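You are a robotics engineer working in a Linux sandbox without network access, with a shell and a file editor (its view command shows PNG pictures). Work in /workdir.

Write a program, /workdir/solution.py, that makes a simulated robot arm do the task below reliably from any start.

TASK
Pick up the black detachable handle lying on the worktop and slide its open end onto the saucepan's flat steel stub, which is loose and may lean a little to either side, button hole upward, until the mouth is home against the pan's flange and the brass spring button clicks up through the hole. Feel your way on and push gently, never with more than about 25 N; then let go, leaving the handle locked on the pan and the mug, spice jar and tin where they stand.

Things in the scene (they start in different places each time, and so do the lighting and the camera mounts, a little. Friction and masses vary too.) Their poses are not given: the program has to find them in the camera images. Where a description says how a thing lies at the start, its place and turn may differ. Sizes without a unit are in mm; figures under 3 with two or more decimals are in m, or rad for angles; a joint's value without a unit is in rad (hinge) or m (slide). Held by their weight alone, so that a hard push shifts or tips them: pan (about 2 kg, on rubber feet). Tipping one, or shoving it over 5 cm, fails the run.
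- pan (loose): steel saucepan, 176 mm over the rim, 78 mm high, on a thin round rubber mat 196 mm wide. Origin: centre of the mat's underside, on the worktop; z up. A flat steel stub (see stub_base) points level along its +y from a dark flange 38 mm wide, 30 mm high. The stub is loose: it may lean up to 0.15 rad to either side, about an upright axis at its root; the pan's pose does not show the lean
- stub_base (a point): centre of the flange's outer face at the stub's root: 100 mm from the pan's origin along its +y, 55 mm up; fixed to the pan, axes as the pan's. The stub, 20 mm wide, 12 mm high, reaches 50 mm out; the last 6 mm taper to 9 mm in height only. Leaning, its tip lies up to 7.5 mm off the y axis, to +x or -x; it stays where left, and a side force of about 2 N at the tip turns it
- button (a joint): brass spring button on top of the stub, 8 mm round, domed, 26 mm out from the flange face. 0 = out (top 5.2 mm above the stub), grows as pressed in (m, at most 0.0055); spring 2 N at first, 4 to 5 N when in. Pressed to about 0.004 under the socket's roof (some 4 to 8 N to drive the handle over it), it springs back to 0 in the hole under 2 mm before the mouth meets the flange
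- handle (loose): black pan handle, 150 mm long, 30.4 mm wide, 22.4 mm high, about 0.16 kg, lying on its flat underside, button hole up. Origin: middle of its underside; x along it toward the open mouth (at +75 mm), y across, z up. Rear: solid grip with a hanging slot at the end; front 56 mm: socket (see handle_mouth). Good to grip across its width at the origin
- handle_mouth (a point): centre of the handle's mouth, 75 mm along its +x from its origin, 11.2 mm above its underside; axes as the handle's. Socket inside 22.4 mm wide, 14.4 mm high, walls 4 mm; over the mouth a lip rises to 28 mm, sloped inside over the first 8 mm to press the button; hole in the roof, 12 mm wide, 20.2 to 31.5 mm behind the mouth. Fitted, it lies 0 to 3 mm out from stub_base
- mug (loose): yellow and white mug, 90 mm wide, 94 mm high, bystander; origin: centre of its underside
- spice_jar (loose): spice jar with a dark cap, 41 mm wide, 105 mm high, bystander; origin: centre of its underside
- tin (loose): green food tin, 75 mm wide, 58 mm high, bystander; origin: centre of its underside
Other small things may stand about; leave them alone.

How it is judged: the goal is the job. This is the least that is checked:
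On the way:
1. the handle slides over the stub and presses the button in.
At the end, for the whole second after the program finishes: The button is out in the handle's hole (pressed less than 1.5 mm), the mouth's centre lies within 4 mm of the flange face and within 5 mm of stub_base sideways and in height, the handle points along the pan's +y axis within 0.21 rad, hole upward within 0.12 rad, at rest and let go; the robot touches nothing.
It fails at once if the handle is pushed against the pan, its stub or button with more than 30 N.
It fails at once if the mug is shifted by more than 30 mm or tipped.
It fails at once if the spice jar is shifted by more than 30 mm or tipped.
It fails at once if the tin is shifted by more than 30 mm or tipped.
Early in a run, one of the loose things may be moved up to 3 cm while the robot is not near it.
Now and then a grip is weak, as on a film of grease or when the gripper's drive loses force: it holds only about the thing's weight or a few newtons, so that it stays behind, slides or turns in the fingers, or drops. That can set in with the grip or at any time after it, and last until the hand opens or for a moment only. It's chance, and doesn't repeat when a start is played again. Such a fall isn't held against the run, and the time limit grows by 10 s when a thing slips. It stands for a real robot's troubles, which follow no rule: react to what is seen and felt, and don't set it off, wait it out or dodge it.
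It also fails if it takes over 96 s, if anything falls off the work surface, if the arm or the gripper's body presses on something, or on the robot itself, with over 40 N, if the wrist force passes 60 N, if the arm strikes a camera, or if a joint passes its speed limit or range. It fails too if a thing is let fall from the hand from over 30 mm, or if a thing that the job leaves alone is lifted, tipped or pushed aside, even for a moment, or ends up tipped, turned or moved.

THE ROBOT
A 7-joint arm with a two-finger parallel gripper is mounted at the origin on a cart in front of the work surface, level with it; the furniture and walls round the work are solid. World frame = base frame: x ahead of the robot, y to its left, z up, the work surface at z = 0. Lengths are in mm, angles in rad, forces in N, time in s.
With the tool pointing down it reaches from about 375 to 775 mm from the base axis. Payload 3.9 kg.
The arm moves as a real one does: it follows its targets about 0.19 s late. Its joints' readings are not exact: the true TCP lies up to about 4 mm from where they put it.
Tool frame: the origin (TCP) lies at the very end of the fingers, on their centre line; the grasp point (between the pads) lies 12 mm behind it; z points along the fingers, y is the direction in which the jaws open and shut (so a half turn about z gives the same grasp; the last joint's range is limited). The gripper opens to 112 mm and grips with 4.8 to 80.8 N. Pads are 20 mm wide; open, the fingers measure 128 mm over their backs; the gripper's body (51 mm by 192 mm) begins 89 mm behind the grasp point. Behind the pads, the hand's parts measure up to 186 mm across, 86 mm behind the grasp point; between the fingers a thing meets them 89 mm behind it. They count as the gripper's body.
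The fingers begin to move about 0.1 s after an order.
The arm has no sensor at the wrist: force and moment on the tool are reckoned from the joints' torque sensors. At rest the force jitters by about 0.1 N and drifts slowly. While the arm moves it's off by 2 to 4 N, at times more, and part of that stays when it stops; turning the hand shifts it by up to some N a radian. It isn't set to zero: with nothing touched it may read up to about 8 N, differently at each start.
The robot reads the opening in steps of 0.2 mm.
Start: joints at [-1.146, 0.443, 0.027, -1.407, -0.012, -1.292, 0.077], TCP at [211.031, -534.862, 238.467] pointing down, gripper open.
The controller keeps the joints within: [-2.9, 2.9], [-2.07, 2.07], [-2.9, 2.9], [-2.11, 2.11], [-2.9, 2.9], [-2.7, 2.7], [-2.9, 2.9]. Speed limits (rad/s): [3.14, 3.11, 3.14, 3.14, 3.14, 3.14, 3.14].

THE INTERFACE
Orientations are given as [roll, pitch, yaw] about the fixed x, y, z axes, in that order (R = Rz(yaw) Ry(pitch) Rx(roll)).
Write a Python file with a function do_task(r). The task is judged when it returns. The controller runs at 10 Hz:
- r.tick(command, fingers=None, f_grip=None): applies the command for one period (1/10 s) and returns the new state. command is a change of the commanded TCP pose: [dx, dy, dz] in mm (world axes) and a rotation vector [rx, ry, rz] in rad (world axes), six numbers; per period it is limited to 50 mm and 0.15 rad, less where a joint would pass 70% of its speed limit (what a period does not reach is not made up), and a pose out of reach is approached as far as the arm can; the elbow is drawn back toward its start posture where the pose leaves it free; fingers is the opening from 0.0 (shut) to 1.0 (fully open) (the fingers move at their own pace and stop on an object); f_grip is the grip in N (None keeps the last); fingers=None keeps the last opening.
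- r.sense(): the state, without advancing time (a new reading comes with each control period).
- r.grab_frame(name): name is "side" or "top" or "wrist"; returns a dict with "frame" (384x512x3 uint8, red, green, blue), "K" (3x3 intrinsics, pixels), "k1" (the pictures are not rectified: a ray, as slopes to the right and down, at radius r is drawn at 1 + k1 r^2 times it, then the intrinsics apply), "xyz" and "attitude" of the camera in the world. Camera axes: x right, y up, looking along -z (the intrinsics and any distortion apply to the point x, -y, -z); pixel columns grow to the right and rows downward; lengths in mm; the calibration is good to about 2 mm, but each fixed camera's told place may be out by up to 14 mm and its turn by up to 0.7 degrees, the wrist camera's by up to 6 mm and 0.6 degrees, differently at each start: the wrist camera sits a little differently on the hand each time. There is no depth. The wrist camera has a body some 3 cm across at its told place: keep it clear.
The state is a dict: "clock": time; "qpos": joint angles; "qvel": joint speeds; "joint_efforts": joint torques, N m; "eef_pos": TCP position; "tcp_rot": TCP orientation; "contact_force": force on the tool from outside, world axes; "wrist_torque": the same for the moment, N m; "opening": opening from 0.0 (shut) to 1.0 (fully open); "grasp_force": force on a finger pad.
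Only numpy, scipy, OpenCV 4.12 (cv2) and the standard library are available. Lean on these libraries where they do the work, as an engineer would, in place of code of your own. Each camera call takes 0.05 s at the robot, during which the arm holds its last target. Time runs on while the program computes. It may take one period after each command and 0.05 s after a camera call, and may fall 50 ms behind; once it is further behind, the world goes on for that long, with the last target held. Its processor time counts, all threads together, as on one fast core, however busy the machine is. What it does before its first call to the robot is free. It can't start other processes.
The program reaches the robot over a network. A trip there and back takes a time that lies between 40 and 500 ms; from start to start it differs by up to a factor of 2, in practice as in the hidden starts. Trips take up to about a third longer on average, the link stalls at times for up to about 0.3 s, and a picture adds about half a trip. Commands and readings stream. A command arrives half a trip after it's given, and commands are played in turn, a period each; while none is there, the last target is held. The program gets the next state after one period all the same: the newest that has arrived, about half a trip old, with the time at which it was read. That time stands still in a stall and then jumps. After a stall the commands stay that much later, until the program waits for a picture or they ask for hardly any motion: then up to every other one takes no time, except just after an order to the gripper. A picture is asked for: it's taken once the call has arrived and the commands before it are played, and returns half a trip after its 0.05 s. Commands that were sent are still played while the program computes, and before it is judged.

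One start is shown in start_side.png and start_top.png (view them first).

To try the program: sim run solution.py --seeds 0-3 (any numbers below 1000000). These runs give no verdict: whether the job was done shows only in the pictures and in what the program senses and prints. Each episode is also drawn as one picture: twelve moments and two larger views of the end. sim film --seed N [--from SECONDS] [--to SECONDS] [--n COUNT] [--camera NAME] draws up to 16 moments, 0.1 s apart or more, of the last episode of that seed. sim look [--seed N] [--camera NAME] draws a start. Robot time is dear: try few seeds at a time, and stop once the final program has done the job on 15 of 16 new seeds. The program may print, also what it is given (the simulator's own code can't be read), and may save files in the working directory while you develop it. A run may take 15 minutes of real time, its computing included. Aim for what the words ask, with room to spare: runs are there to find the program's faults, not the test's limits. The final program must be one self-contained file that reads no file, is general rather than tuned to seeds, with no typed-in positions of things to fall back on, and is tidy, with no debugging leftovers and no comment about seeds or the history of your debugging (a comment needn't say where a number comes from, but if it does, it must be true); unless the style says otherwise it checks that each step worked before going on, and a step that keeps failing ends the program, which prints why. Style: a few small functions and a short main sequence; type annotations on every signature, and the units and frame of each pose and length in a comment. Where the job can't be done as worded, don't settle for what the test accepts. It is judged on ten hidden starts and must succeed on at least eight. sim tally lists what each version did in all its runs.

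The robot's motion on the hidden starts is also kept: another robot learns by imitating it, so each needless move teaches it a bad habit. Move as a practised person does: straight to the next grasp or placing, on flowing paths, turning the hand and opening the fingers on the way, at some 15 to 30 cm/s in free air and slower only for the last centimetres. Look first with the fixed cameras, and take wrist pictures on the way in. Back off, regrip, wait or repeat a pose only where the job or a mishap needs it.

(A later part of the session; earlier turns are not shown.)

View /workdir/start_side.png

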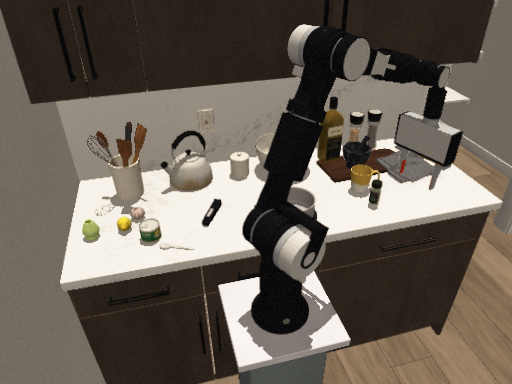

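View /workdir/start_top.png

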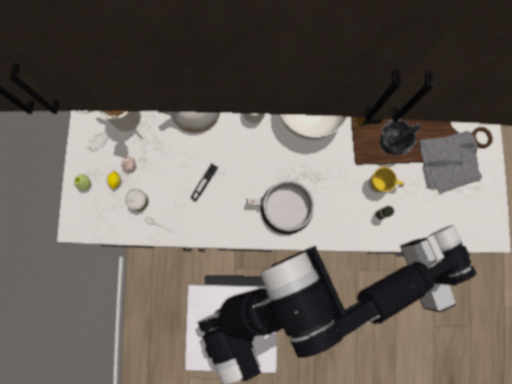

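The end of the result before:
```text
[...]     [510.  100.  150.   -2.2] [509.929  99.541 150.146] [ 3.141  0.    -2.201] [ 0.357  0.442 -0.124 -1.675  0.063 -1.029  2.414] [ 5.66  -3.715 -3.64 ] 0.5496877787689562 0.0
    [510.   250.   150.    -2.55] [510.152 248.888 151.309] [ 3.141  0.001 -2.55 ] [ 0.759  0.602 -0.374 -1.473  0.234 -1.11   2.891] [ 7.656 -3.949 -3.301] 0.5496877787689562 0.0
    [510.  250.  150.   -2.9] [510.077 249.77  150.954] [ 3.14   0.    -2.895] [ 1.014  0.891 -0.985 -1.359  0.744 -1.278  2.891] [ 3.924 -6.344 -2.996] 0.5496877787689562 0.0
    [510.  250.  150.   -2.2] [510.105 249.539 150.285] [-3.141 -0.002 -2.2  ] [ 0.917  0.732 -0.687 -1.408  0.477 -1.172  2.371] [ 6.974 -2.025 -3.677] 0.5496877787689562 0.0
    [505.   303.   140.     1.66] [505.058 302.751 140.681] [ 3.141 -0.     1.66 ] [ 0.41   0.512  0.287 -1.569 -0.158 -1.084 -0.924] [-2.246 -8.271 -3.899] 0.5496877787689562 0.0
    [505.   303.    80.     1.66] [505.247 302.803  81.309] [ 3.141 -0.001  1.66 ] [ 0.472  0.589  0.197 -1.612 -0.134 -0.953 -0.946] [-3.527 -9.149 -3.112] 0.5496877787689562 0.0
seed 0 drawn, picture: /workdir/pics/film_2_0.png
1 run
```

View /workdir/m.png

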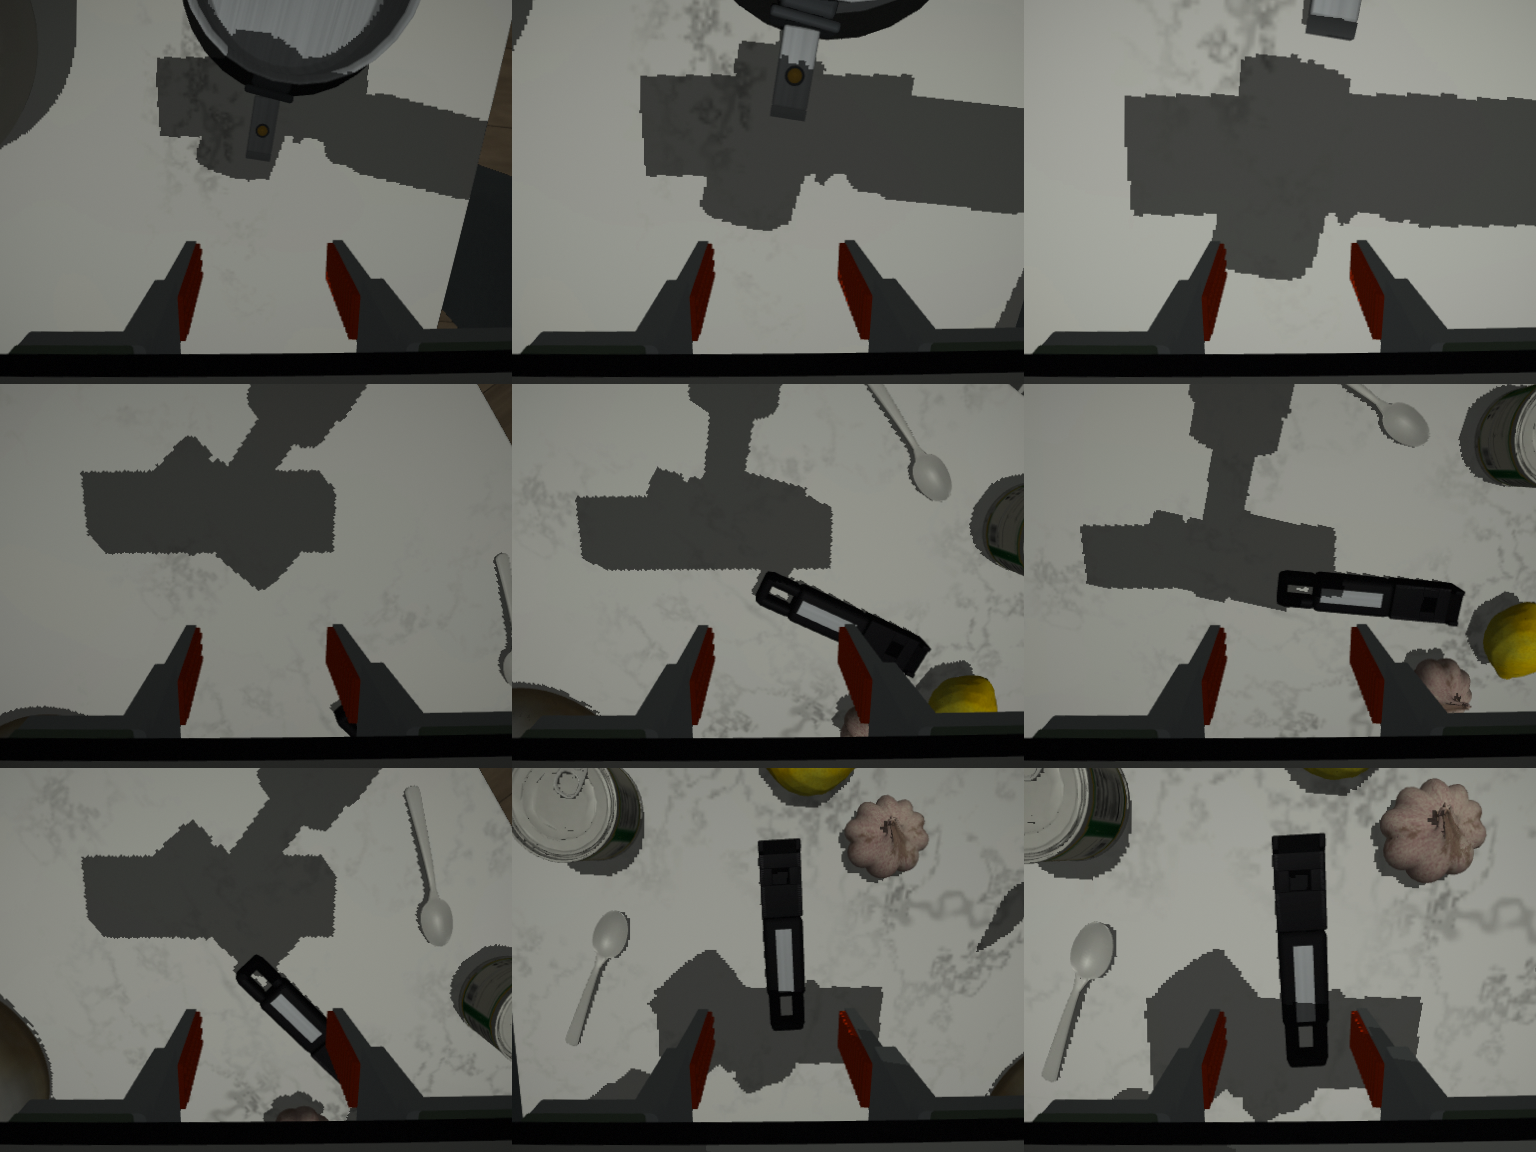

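```bash
cd /workdir; python3 -c "
import sys,glob;sys.path.insert(0,'dev')
from lib import *
log,p=pickle.load(open('data/p1.pkl','rb'))
ims=[f['frame'] for f,s in p[1::2]]
g=lambda i,s:cv2.resize((255*(i/170.).clip(0,1)**.55).astype('u1'),None,fx=s,fy=s,interpolation=cv2.INTER_CUBIC)
a=g(ims[0][40:180,210:330],6);b=g(ims[1][0:140,220:340],6);c=g(ims[8][40:320,220:340],3)
cv2.imwrite('m.png',np.hstack([a,b,c])[...,::-1])
np.set_printoptions(precision=2,suppress=True,linewidth=200)
for c,s in log[:50]: print(c,round(s['clock'],2),s['eef_pos'],s['contact_force'])
for f,s in p: print(f['xyz'],s['clock'],R_(s['tcp_rot']).T@(f['xyz']-s['eef_pos']))
"
```

View /workdir/m.png

```text
[ 211.9  -533.31  237.71   -1.2 ] 0.0 [ 210.96 -534.5   237.84] [ 1.84  1.5  -2.39]
[ 214.64 -529.86  237.35   -1.2 ] 0.11 [ 210.9  -534.53  237.82] [ 1.83  1.55 -2.38]
[ 219.05 -524.29  236.78   -1.2 ] 0.2 [ 210.93 -534.51  237.82] [ 1.72  1.45 -2.49]
[ 225.   -516.79  236.     -1.21] 0.27 [ 210.96 -534.52  237.85] [ 1.82  1.41 -2.39]
[ 232.37 -507.5   235.03   -1.21] 0.41 [ 211.64 -533.06  237.01] [ 1.21  0.74 -1.96]
[ 241.02 -496.59  233.9    -1.22] 0.51 [ 214.89 -529.06  235.97] [ 0.74  0.63 -3.78]
[ 250.82 -484.23  232.62   -1.23] 0.6 [ 219.46 -524.19  235.99] [ 1.29  0.87 -4.23]
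[ 261.66 -470.56  231.2    -1.24] 0.68 [ 223.86 -519.04  235.97] [ 0.91  1.29 -3.53]
[ 273.39 -455.77  229.66   -1.25] 0.81 [ 232.87 -507.44  235.43] [ 1.23  1.62 -2.67]
[ 285.89 -440.    228.03   -1.26] 0.89 [ 240.14 -498.48  234.68] [ 1.26  1.67 -3.66]
[ 299.04 -423.42  226.31   -1.27] 1.0 [ 250.6  -485.43  233.44] [ 1.91  1.98 -3.59]
[ 312.7  -406.2   224.52   -1.28] 1.08 [ 259.44 -474.4   232.32] [ 0.9   0.98 -3.18]
[ 326.75 -388.48  222.68   -1.3 ] 1.18 [ 270.79 -460.11  230.9 ] [ 1.58  2.37 -2.95]
[ 341.05 -370.45  220.81   -1.31] 1.3 [ 284.69 -442.34  229.12] [ 0.4   1.14 -1.7 ]
[ 355.48 -352.25  218.92   -1.32] 1.41 [ 298.   -424.96  227.36] [ 1.81  3.42 -3.9 ]
[ 369.91 -334.05  217.03   -1.34] 1.5 [ 309.51 -409.83  225.8 ] [ 1.7   2.72 -3.42]
[ 384.21 -316.02  215.16   -1.35] 1.6 [ 322.97 -392.63  224.05] [ 2.11  2.98 -4.  ]
[ 398.26 -298.3   213.32   -1.36] 1.69 [ 336.31 -376.03  222.3 ] [ 0.59  1.53 -3.66]
[ 411.92 -281.08  211.53   -1.37] 1.8 [ 352.27 -356.11  220.22] [ 2.46  0.52 -3.38]
[ 425.06 -264.5   209.81   -1.38] 1.9 [ 366.89 -337.68  218.28] [ 2.77  1.13 -3.55]
[ 437.57 -248.73  208.17   -1.39] 2.0 [ 380.6  -320.34  216.48] [ 1.67  2.36 -4.74]
[ 449.3  -233.94  206.64   -1.41] 2.08 [ 390.79 -307.53  215.22] [ 0.87  1.06 -3.88]
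[ 460.13 -220.27  205.22   -1.41] 2.18 [ 405.56 -289.05  214.19] [ 2.39  1.93 -3.14]
[ 469.94 -207.91  203.93   -1.42] 2.27 [ 416.67 -275.16  214.08] [ 0.28  1.42 -2.74]
[ 478.59 -197.    202.8    -1.43] 2.41 [ 433.05 -251.84  212.61] [ 1.64  1.47 -3.97]
[ 485.95 -187.71  201.84   -1.44] 2.51 [ 443.44 -236.44  210.26] [ 2.51  0.35 -4.21]
[ 491.91 -180.21  201.06   -1.44] 2.59 [ 452.56 -224.96  209.03] [ 3.14  2.08 -3.36]
[ 496.32 -174.64  200.48   -1.45] 2.7 [ 463.38 -211.35  207.63] [ 1.94  1.01 -4.38]
[ 499.06 -171.19  200.12   -1.45] 2.79 [ 471.6  -201.08  206.59] [ 2.27  1.85 -2.93]
[ 500.   -170.    200.     -1.45] 2.9 [ 480.28 -190.8   205.52] [ 3.13  1.37 -3.06]
[ 500.   -170.    200.     -1.45] 3.38 [ 500.84 -169.67  200.57] [ 2.54  0.8  -2.62]
[ 500.   -170.    200.     -1.45] 3.49 [ 500.84 -169.28  200.56] [ 1.57  1.14 -2.37]
[ 500.   -170.    200.     -1.45] 3.59 [ 500.84 -169.17  200.58] [ 1.58  1.31 -2.63]
[ 500.   -170.    200.     -1.45] 3.68 [ 500.67 -169.48  200.58] [ 1.68  1.53 -2.83]
[ 500.28 -167.78  195.01   -1.45] 4.16 [ 499.97 -171.07  200.69] [ 1.92  1.96 -2.75]
[ 500.99 -162.07  182.16   -1.45] 4.25 [ 500.04 -170.78  200.69] [ 2.41  1.99 -2.78]
[ 501.97 -154.26  164.58   -1.45] 4.36 [ 500.05 -170.6   200.67] [ 2.14  1.8  -3.47]
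[ 503.03 -145.74  145.42   -1.45] 4.46 [ 500.07 -169.99  200.1 ] [ 2.1   1.47 -2.81]
[ 504.01 -137.93  127.84   -1.45] 4.57 [ 502.37 -167.69  194.67] [ 2.9   0.77 -1.84]
[ 504.72 -132.22  114.99   -1.45] 4.67 [ 502.55 -162.03  181.8 ] [ 1.33  1.7  -3.73]
[ 505.   -130.    110.     -1.45] 4.77 [ 503.31 -154.71  165.51] [ 2.4   0.82 -3.49]
[ 505.   -130.    110.     -1.45] 5.22 [ 505.14 -131.16  112.68] [ 1.29  0.2  -1.77]
[ 505.   -130.    110.     -1.45] 5.33 [ 505.31 -130.78  111.65] [ 1.81  0.67 -3.01]
[ 505.   -130.    110.     -1.45] 5.42 [ 505.35 -130.61  111.35] [ 1.72  0.53 -2.33]
[ 505.   -130.    110.     -1.45] 5.53 [ 505.25 -130.58  111.11] [ 1.92  0.26 -2.42]
[ 505.37 -127.04  105.7    -1.45] 5.97 [ 504.12 -130.18  110.11] [ 2.4   0.62 -2.76]
[ 506.3  -119.63   94.96   -1.45] 6.08 [ 504.07 -130.16  110.09] [ 2.38  0.83 -2.97]
[ 507.5  -110.     81.     -1.45] 6.13 [ 504.08 -130.14  110.08] [ 2.34  0.79 -3.04]
[ 508.7  -100.37   67.04   -1.45] 6.28 [ 506.04 -129.1   108.79] [ 2.52  0.85 -3.35]
[509.63 -92.96  56.3   -1.45] 6.37 [ 507.9  -125.88  104.33] [ 3.8   1.21 -2.41]
[ 508.62 -255.81  392.09] 3.2917 [  85.53    1.45 -191.35]
[ 513.56 -250.86  390.87] 3.6833 [  82.22   -3.03 -190.34]
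[ 518.73 -218.55  319.38] 5.1 [  86.48   -2.68 -202.07]
[ 518.08 -210.66  300.49] 5.525 [  81.06   -3.27 -189.37]
[ 522.81 -180.24  256.77] 6.8417 [  88.83   -2.08 -201.2 ]
[ 522.99 -170.69  242.43] 7.225 [  81.05   -3.21 -189.46]
[469.2   19.35 330.41] 9.4 [  87.79  -11.41 -185.51]
[465.02  32.21 341.  ] 9.8 [  80.82   -3.27 -190.87]
[446.54 178.45 342.9 ] 11.5333 [  88.23  -16.8  -190.52]
[444.7  201.02 340.7 ] 11.9167 [  80.87   -3.16 -189.46]
[434.61 217.04 339.31] 13.2333 [  81.3    -9.87 -189.92]
[432.2  226.15 340.76] 13.6167 [  81.22   -3.69 -189.84]
[458.79 190.42 339.49] 15.35 [  81.18    1.46 -189.88]
[465.25 181.86 340.51] 15.725 [  81.41   -3.77 -190.09]
[496.08 381.16 333.74] 21.4583 [  80.2    -2.49 -191.1 ]
[494.12 383.2  330.58] 21.85 [  81.13   -3.64 -189.88]
[495.03 383.62 290.98] 23.1083 [  81.43   -3.13 -206.14]
[493.13 382.55 269.51] 23.4917 [  80.61   -4.81 -188.16]
```

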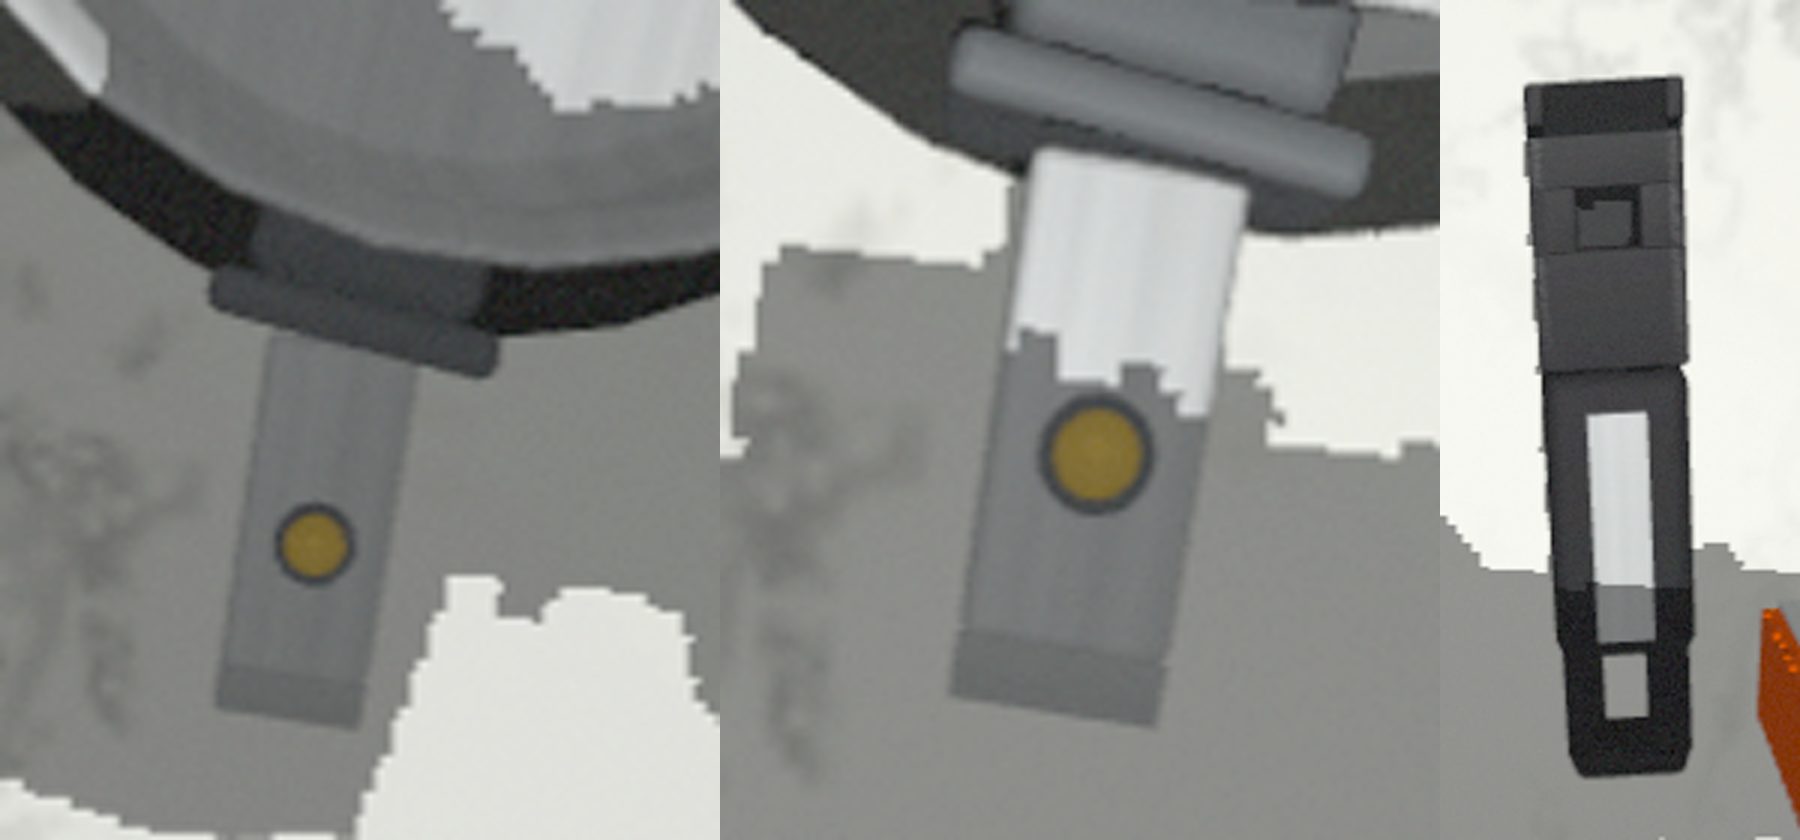

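```bash
cd /workdir; for s in $(seq 8 31); do sim look --seed $s --camera top >/dev/null; done; python3 -c "
import sys,glob;sys.path.insert(0,'dev')
from lib import *
log,p=pickle.load(open('data/p1.pkl','rb'))
f=p[-1][0]
o=ortho(f,22.4,470,550,200,400,1/8.)
o=(255*(o/170.).clip(0,1)**.55).astype('u1')
for y in range(200,400,10): cv2.line(o,((400-y)*8,0),((400-y)*8,30),(255,0,0),1); cv2.putText(o,str(y),((400-y)*8,45),0,.5,(255,0,0))
for x in range(470,550,10): cv2.line(o,(0,(550-x)*8),(30,(550-x)*8),(255,0,0),1); cv2.putText(o,str(x),(30,(550-x)*8),0,.5,(255,0,0))
cv2.imwrite('m.png',o[...,::-1])
ims=[cv2.imread(f'pics/look_{i}.png') for i in range(11,35)]
c=[cv2.resize(i[120:260,80:420],None,fx=1.5,fy=1.5,interpolation=cv2.INTER_CUBIC) for i in ims]
cv2.imwrite('m2.png',np.vstack([np.hstack(c[i:i+4]) for i in range(0,24,4)]))
"
```

View /workdir/m.png

View /workdir/m2.png

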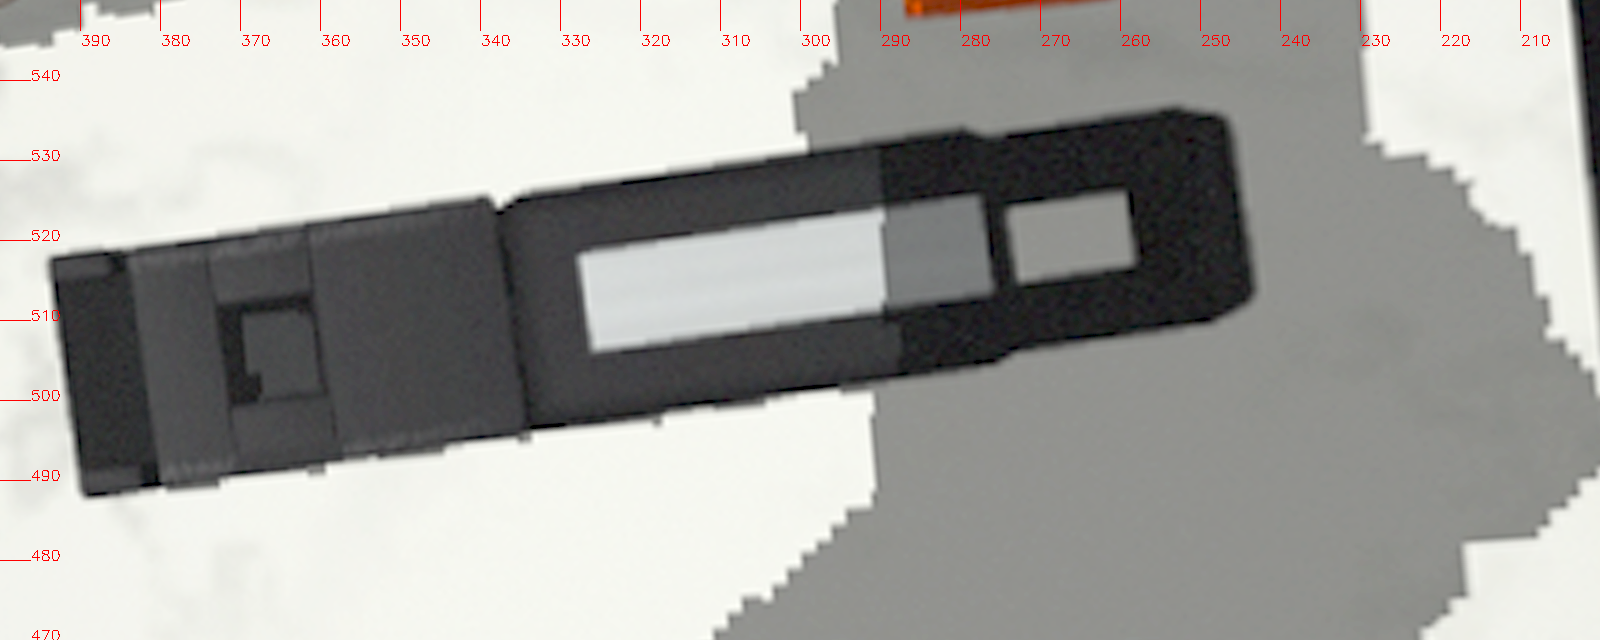

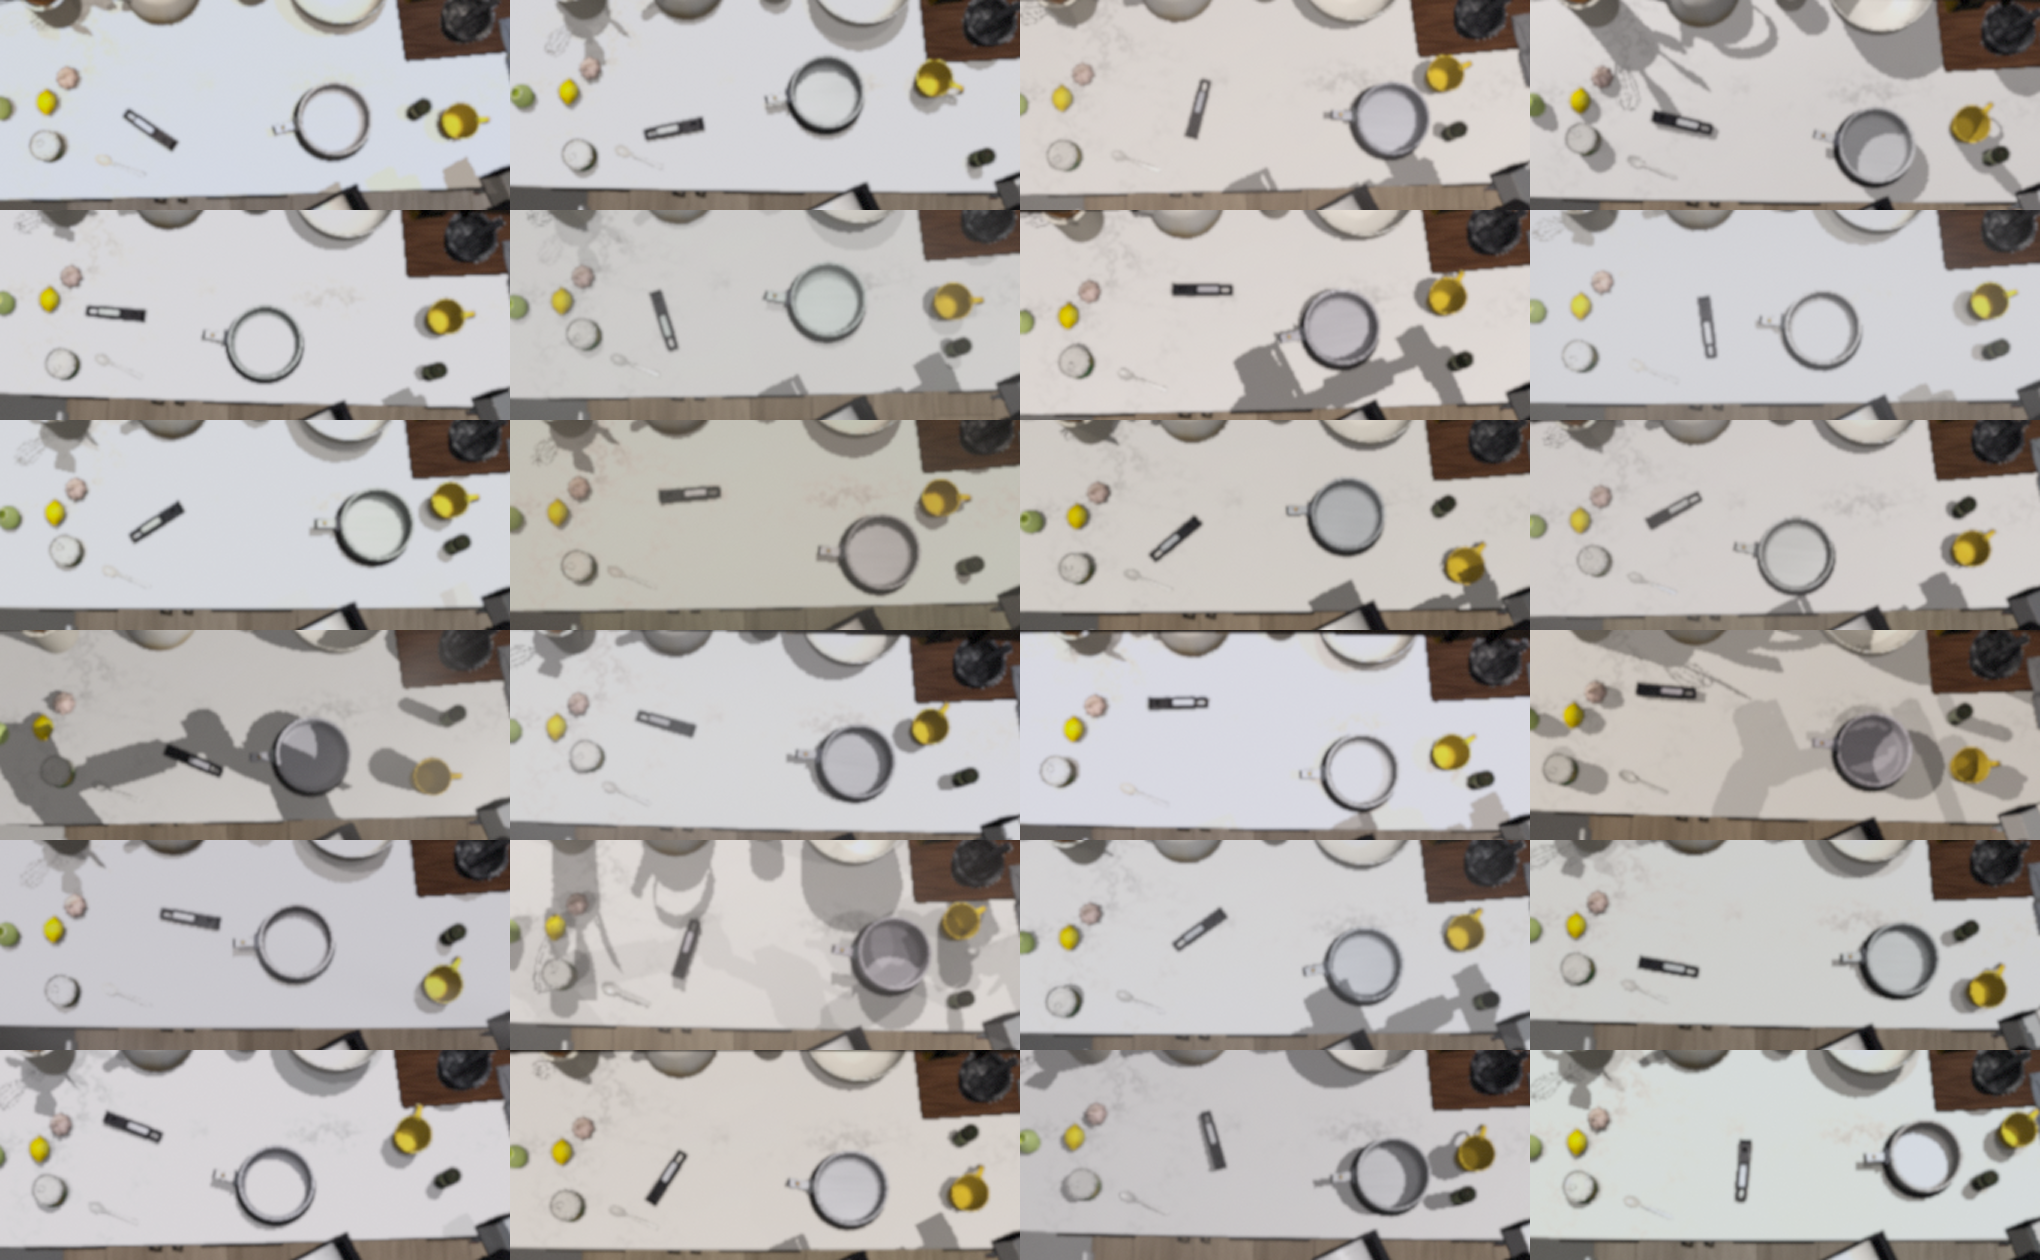

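```bash
cd /workdir; cat > dev/vis.py <<'E'
from __future__ import annotations

from typing import Any, Callable, NamedTuple

import cv2
import numpy as np
from scipy.ndimage import gaussian_filter1d, map_coordinates
from scipy.optimize import least_squares
from scipy.spatial.transform import Rotation

Array = np.ndarray
Picture = dict[str, Any]

REACH = (375.0, 740.0)
HANDLE_TOP = 22.4
MOUTH = np.array([75.0, 0.0, 11.2])
MAT_RADIUS = 98.0
ROOT_OUT, STUB_Z, STUB_LENGTH, STUB_TOP = 100.0, 55.0, 50.0, 61.0
BUTTON_OUT, BUTTON_Z = 26.0, 63.0
MAX_LEAN = 0.15

# Edges of the handle in its own frame (mm): start, end; the brighter side lies to the right, seen from above.
HANDLE_EDGES = np.array([
    [[22, -15.2, 22.4], [66, -15.2, 22.4]], [[66, 15.2, 22.4], [22, 15.2, 22.4]],
    [[-36, -15.2, 18.0], [13, -15.2, 18.0]], [[13, 15.2, 18.0], [-36, 15.2, 18.0]],
    [[75, -13.0, 28.0], [75, 13.0, 28.0]], [[-75, 9.0, 17.0], [-75, -9.0, 17.0]],
    [[-66, -13.5, 17.0], [-48, -13.5, 17.0]], [[-48, 13.5, 17.0], [-66, 13.5, 17.0]],
    [[7, -6.4, 22.6], [-41, -6.4, 22.6]], [[-41, 6.4, 22.6], [7, 6.4, 22.6]],
    [[8.8, 5.0, 22.6], [8.8, -5.0, 22.6]], [[-42.6, -5.0, 22.6], [-42.6, 5.0, 22.6]],
])


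def heading(yaw: float) -> Array:
    return np.array([np.cos(yaw), np.sin(yaw), 0.0])


def wrap(angle: float) -> float:
    return (angle + np.pi) % (2 * np.pi) - np.pi


def turn(pose: Array) -> Rotation:
    return Rotation.from_euler("ZY", pose[3:5])


def place(pose: Array, points: Array) -> Array:
    return pose[:3] + turn(pose).apply(points)


def project(pic: Picture, points: Array) -> Array:
    cam = (points - pic["xyz"]) @ Rotation.from_euler("xyz", pic["attitude"]).as_matrix()
    slope = cam[..., :2] * [1, -1] / -cam[..., 2:]
    slope = slope * (1 + pic["k1"] * np.minimum((slope ** 2).sum(-1, keepdims=True), 1.0))
    return slope * np.diag(pic["K"])[:2] + pic["K"][:2, 2]


def plan_view(pic: Picture, centre: Array, half: tuple[float, float], step: float) -> tuple[Array, Array]:
    xs, ys = (np.arange(-h, h + step / 2, step) for h in half)
    grid = centre + np.dstack([*np.meshgrid(xs, ys), np.zeros((len(ys), len(xs)))])
    pixels = project(pic, grid).astype(np.float32)
    return cv2.remap(pic["frame"].astype(np.float32), pixels, None, cv2.INTER_LINEAR,
                     borderMode=cv2.BORDER_REPLICATE), grid


def edge_field(view: Array) -> Array:
    shade = np.log(cv2.GaussianBlur(view.mean(2), (0, 0), 0.7) + 8)
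    slope = np.dstack([cv2.Sobel(shade, -1, 1, 0), cv2.Sobel(shade, -1, 0, 1)]) / 8
    return slope / (np.linalg.norm(slope, axis=2, keepdims=True) + 0.06)


def match_outline(field: Array, step: float, points: Array, normals: Array) -> Array:
    half = int(np.abs(points[:, :2]).max() / step) + 2
    kernel = np.zeros((2 * half + 1, 2 * half + 1, 2), np.float32)
    col, row = np.round(points[:, :2] / step).astype(int).T + half
    np.add.at(kernel, (row, col), normals[:, :2] / len(points))
    padded = cv2.copyMakeBorder(field, half, half, half, half, cv2.BORDER_CONSTANT)
    return cv2.matchTemplate(padded, kernel, cv2.TM_CCORR)


def handle_outline() -> tuple[Array, Array]:
    points, normals = [], []
    for start, end in HANDLE_EDGES:
        length = np.linalg.norm(end - start)
        count = max(5, int(length / 2.5))
        points += list(np.linspace(start, end, count))
        normals += [np.cross(end - start, [0, 0, 1]) / length] * count
    return np.array(points), np.array(normals)


HANDLE_POINTS, HANDLE_NORMALS = handle_outline()
MAT_NORMALS = np.array([heading(a) for a in np.linspace(0, 2 * np.pi, 180, endpoint=False)])


def in_reach(grid: Array) -> Array:
    radius = np.hypot(grid[..., 0], grid[..., 1])
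    return (radius > REACH[0]) & (radius < REACH[1])


def search_handle(pic: Picture, centre: Array, half: tuple[float, float], step: float, yaws: Array) -> tuple[Array, float]:
    view, grid = plan_view(pic, np.r_[centre[:2], HANDLE_TOP], half, step)
    field, allowed = edge_field(view), in_reach(grid)
    best, pose = -1.0, np.zeros(5)
    for yaw in yaws:
        spin = Rotation.from_euler("z", yaw)
        score = match_outline(field, step, spin.apply(HANDLE_POINTS), spin.apply(HANDLE_NORMALS)) * allowed
        _, peak, _, (col, row) = cv2.minMaxLoc(score)
        if peak > best:
            best, pose = peak, np.r_[grid[row, col, :2], 0.0, yaw, 0.0]
    return pose, best


def search_mat(pic: Picture, centre: Array, half: tuple[float, float], step: float) -> tuple[Array, float]:
    view, grid = plan_view(pic, np.r_[centre[:2], 0.0], half, step)
    score = match_outline(edge_field(view), step, MAT_RADIUS * MAT_NORMALS, MAT_NORMALS) * in_reach(grid)
    _, peak, _, (col, row) = cv2.minMaxLoc(score)
    return grid[row, col], peak


def fit_edges(pic: Picture, points: Array, normals: Array, guess: Array, spread: Array,
              ranges: tuple[float, ...]) -> tuple[Array, float]:
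    """"""
    grey = pic["frame"].astype(np.float32).mean(2)
    pose = guess.copy()
    for reach in ranges:
        pixels = project(pic, place(pose, points))
        across = project(pic, place(pose, points + normals)) - pixels
        across /= np.linalg.norm(across, axis=1, keepdims=True)
        offsets = np.arange(-reach, reach + 0.1, 0.2)
        probes = pixels[:, None] + offsets[:, None] * across[:, None]
        profile = map_coordinates(grey, [probes[..., 1], probes[..., 0]], order=1, mode="nearest")
        rise = gaussian_filter1d(profile, 3.0, axis=1, order=1, mode="nearest") / 0.2
        contrast = rise / (gaussian_filter1d(profile, 10.0, axis=1, mode="nearest") + 8)
        peak = (rise / (profile.min(1, keepdims=True) + 8)).argmax(1)
        seen = contrast[np.arange(len(peak)), peak] > 0.05
        seen &= ((pixels > 2) & (pixels < np.array(grey.shape[::-1]) - 3)).all(1)
        found = pixels + offsets[peak, None] * across

        def misfit(x: Array) -> Array:
            trial = guess + x * spread
            error = ((project(pic, place(trial, points)) - found) * across).sum(1)[seen]
            return np.r_[error, 0.3 * x]

        fit = least_squares(misfit, (pose - guess) / spread, loss="cauchy", f_scale=reach / 6, max_nfev=10)
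        pose = guess + fit.x * spread
    return pose, float((np.abs(fit.fun[:-5]) < 0.8).sum() / len(points))
E
cat > dev/t1.py <<'E'
import sys,glob,time;sys.path.insert(0,'dev')
from vis import *
import pickle
np.set_printoptions(precision=3,suppress=True,linewidth=200)
cv2.setNumThreads(1)
d=pickle.load(open(glob.glob('data/p0*')[0],'rb'))
out=[]
for i in list(range(1,9))+list(range(11,35)):
    f=dict(d['top']); f['frame']=cv2.imread(f'pics/look_{i}.png')[...,::-1].copy()
    t=time.time()
    h,sc=search_handle(f,np.array([520,0]),(240,640),4.,np.arange(36)*np.pi/18)
    h2,sc2=search_handle(f,h,(100,100),4.,h[3]+np.pi+np.arange(-1,2)*.08)
    m,sm=search_mat(f,np.array([520,0]),(280,720),4.)
    print(i,h,round(sc,2),round(sc2,2),m,round(sm,2),round(time.time()-t,3))
    im=f['frame'].copy()
    for p in np.r_[project(f,place(h,HANDLE_POINTS)),project(f,m+98*MAT_NORMALS[::4])]: im[int(p[1]+.5),int(p[0]+.5)]=(255,0,0)
    out.append(cv2.resize(im[120:260,80:420],None,fx=1.5,fy=1.5))
cv2.imwrite('m.png',np.vstack([np.hstack(out[i:i+4]) for i in range(0,32,4)])[...,::-1])
log,p=pickle.load(open('data/p1.pkl','rb'))
for f,s in p[8:]:
    t=time.time()
    h,sc=search_handle(f,np.array([510,303]),(140,140),2.,1.66+np.arange(-4,5)*.07)
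    t1=time.time()
    print(h,round(sc,2),fit_edges(f,HANDLE_POINTS,HANDLE_NORMALS,h,np.array([5,5,6,.1,.01]),(5,2.5)),round(t1-t,3),round(time.time()-t1,3))
for f,s in p[:4]:
    m,sc=search_mat(f,np.array([490,-345]),(160,160),2.)
    print(m,sc,fit_edges(f,98*MAT_NORMALS,MAT_NORMALS,np.r_[m,0,0],np.array([5,5,3,1e-4,1e-4]),(5,2.5)))
E
python3 dev/t1.py
```

View /workdir/m.png

```text
1 [512.    304.      0.      1.745   0.   ] 0.71 0.57 [ 492. -352.    0.] 0.76 1.123
2 [512.    184.      0.      2.618   0.   ] 0.66 0.55 [ 536. -240.    0.] 0.78 1.256
3 [520.    192.      0.      2.094   0.   ] 0.68 0.55 [ 500. -236.    0.] 0.64 1.139
4 [492.    244.      0.      2.094   0.   ] 0.66 0.52 [ 492. -196.    0.] 0.75 1.058
5 [456.    340.      0.      4.363   0.   ] 0.71 0.53 [ 460. -196.    0.] 0.75 1.074
6 [568.    264.      0.      1.396   0.   ] 0.67 0.54 [ 520. -232.    0.] 0.74 1.068
7 [516.   228.     0.     3.84   0.  ] 0.63 0.49 [ 512. -136.    0.] 0.68 1.053
8 [544.    260.      0.      6.109   0.   ] 0.68 0.54 [ 548. -128.    0.] 0.78 1.051
11 [452.    212.      0.      4.189   0.   ] 0.66 0.51 [ 472. -228.    0.] 0.72 1.029
12 [452.    176.      0.      4.887   0.   ] 0.71 0.52 [ 536. -188.    0.] 0.76 1.04
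13 [500.    144.      0.      2.967   0.   ] 0.64 0.5 [ 472. -320.    0.] 0.72 1.038
14 [464.    208.      0.      1.396   0.   ] 0.67 0.6 [ 404. -252.    0.] 0.63 1.037
15 [512.    296.      0.      4.538   0.   ] 0.64 0.51 [440. -60.   0.] 0.66 1.036
16 [496.    204.      0.      0.349   0.   ] 0.66 0.52 [ 540. -192.    0.] 0.7 1.05
17 [572.    140.      0.      1.571   0.   ] 0.69 0.54 [ 476. -196.    0.] 0.67 1.032
18 [484.    148.      0.      0.175   0.   ] 0.65 0.51 [ 472. -128.    0.] 0.68 1.037
19 [516.    196.      0.      5.236   0.   ] 0.69 0.54 [ 508. -332.    0.] 0.75 1.033
20 [588.    144.      0.      1.571   0.   ] 0.64 0.53 [ 440. -316.    0.] 0.75 1.037
21 [476.    200.      0.      5.411   0.   ] 0.71 0.53 [ 532. -216.    0.] 0.74 1.042
22 [548.    228.      0.      2.094   0.   ] 0.64 0.48 [436. -64.   0.] 0.65 1.038
23 [448.    108.      0.      1.222   0.   ] 0.68 0.47 [ 460. -172.    0.] 0.62 1.038
24 [540.    204.      0.      4.363   0.   ] 0.59 0.49 [ 440. -256.    0.] 0.73 1.039
25 [588.    200.      0.      1.571   0.   ] 0.67 0.52 [ 420. -244.    0.] 0.69 1.039
26 [620.    252.      0.      1.396   0.   ] 0.72 0.61 [ 468. -248.    0.] 0.59 1.065
27 [576.    116.      0.      4.538   0.   ] 0.69 0.52 [ 512. -136.    0.] 0.71 1.04
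28 [504.    148.      0.      2.793   0.   ] 0.63 0.55 [ 484. -348.    0.] 0.63 1.045
29 [548.    144.      0.      5.411   0.   ] 0.65 0.51 [ 460. -256.    0.] 0.71 1.226
30 [456.    240.      0.      1.396   0.   ] 0.72 0.56 [ 472. -316.    0.] 0.75 1.13
31 [580.    260.      0.      1.222   0.   ] 0.73 0.56 [436. -88.   0.] 0.73 1.048
32 [456.    196.      0.      2.618   0.   ] 0.7 0.55 [ 424. -240.    0.] 0.73 1.053
33 [544.    112.      0.      3.316   0.   ] 0.66 0.52 [ 460. -316.    0.] 0.72 1.044
34 [472.     60.      0.      6.109   0.   ] 0.63 0.54 [ 500. -376.    0.] 0.75 1.054
[514.   323.     0.     1.73   0.  ] 0.65 (array([509.024, 310.641,  24.361,   1.707,   0.169]), 0.5099337748344371) 0.174 0.031
[514.   323.     0.     1.73   0.  ] 0.76 (array([510.087, 314.201,  19.914,   1.709,   0.175]), 0.5364238410596026) 0.173 0.029
[514.   323.     0.     1.73   0.  ] 0.85 (array([515.657, 321.635,   1.81 ,   1.714,   0.052]), 0.6026490066225165) 0.172 0.028
[514.   323.     0.     1.73   0.  ] 0.85 (array([513.58 , 319.112,   8.728,   1.682,   0.147]), 0.609271523178808) 0.172 0.027
[514.   325.     0.     1.73   0.  ] 0.71 (array([505.72 , 317.68 ,  37.944,   1.737,  -0.034]), 0.5231788079470199) 0.17 0.028
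[514.   325.     0.     1.73   0.  ] 0.75 (array([510.064, 312.096,  25.772,   1.685,   0.171]), 0.6026490066225165) 0.17 0.027
[512.   319.     0.     1.73   0.  ] 0.9 (array([512.767, 316.563,   0.571,   1.716,   0.033]), 0.9403973509933775) 0.171 0.032
[512.   319.     0.     1.73   0.  ] 0.9 (array([512.95 , 316.491,  -0.133,   1.716,   0.044]), 0.9072847682119205) 0.173 0.031
[512.   319.     0.     1.73   0.  ] 0.88 (array([513.295, 316.893,   1.183,   1.717,   0.03 ]), 0.8741721854304636) 0.173 0.028
[514.   319.     0.     1.73   0.  ] 0.89 (array([513.514, 317.016,   1.039,   1.716,   0.029]), 0.8543046357615894) 0.175 0.028
[ 484. -357.    0.] 0.37013372778892517 (array([ 485.432, -358.728,   10.308,   -0.   ,   -0.   ]), 0.25)
[ 488. -339.    0.] 0.40974754095077515 (array([ 490.131, -341.388,    6.203,    0.   ,    0.   ]), 0.3)
[ 490. -343.    0.] 0.2927946448326111 (array([ 489.8  , -341.623,    1.589,    0.   ,    0.   ]), 0.23333333333333334)
[ 486. -343.    0.] 0.21580052375793457 (array([ 489.539, -341.796,    0.758,    0.   ,    0.   ]), 0.17222222222222222)
```

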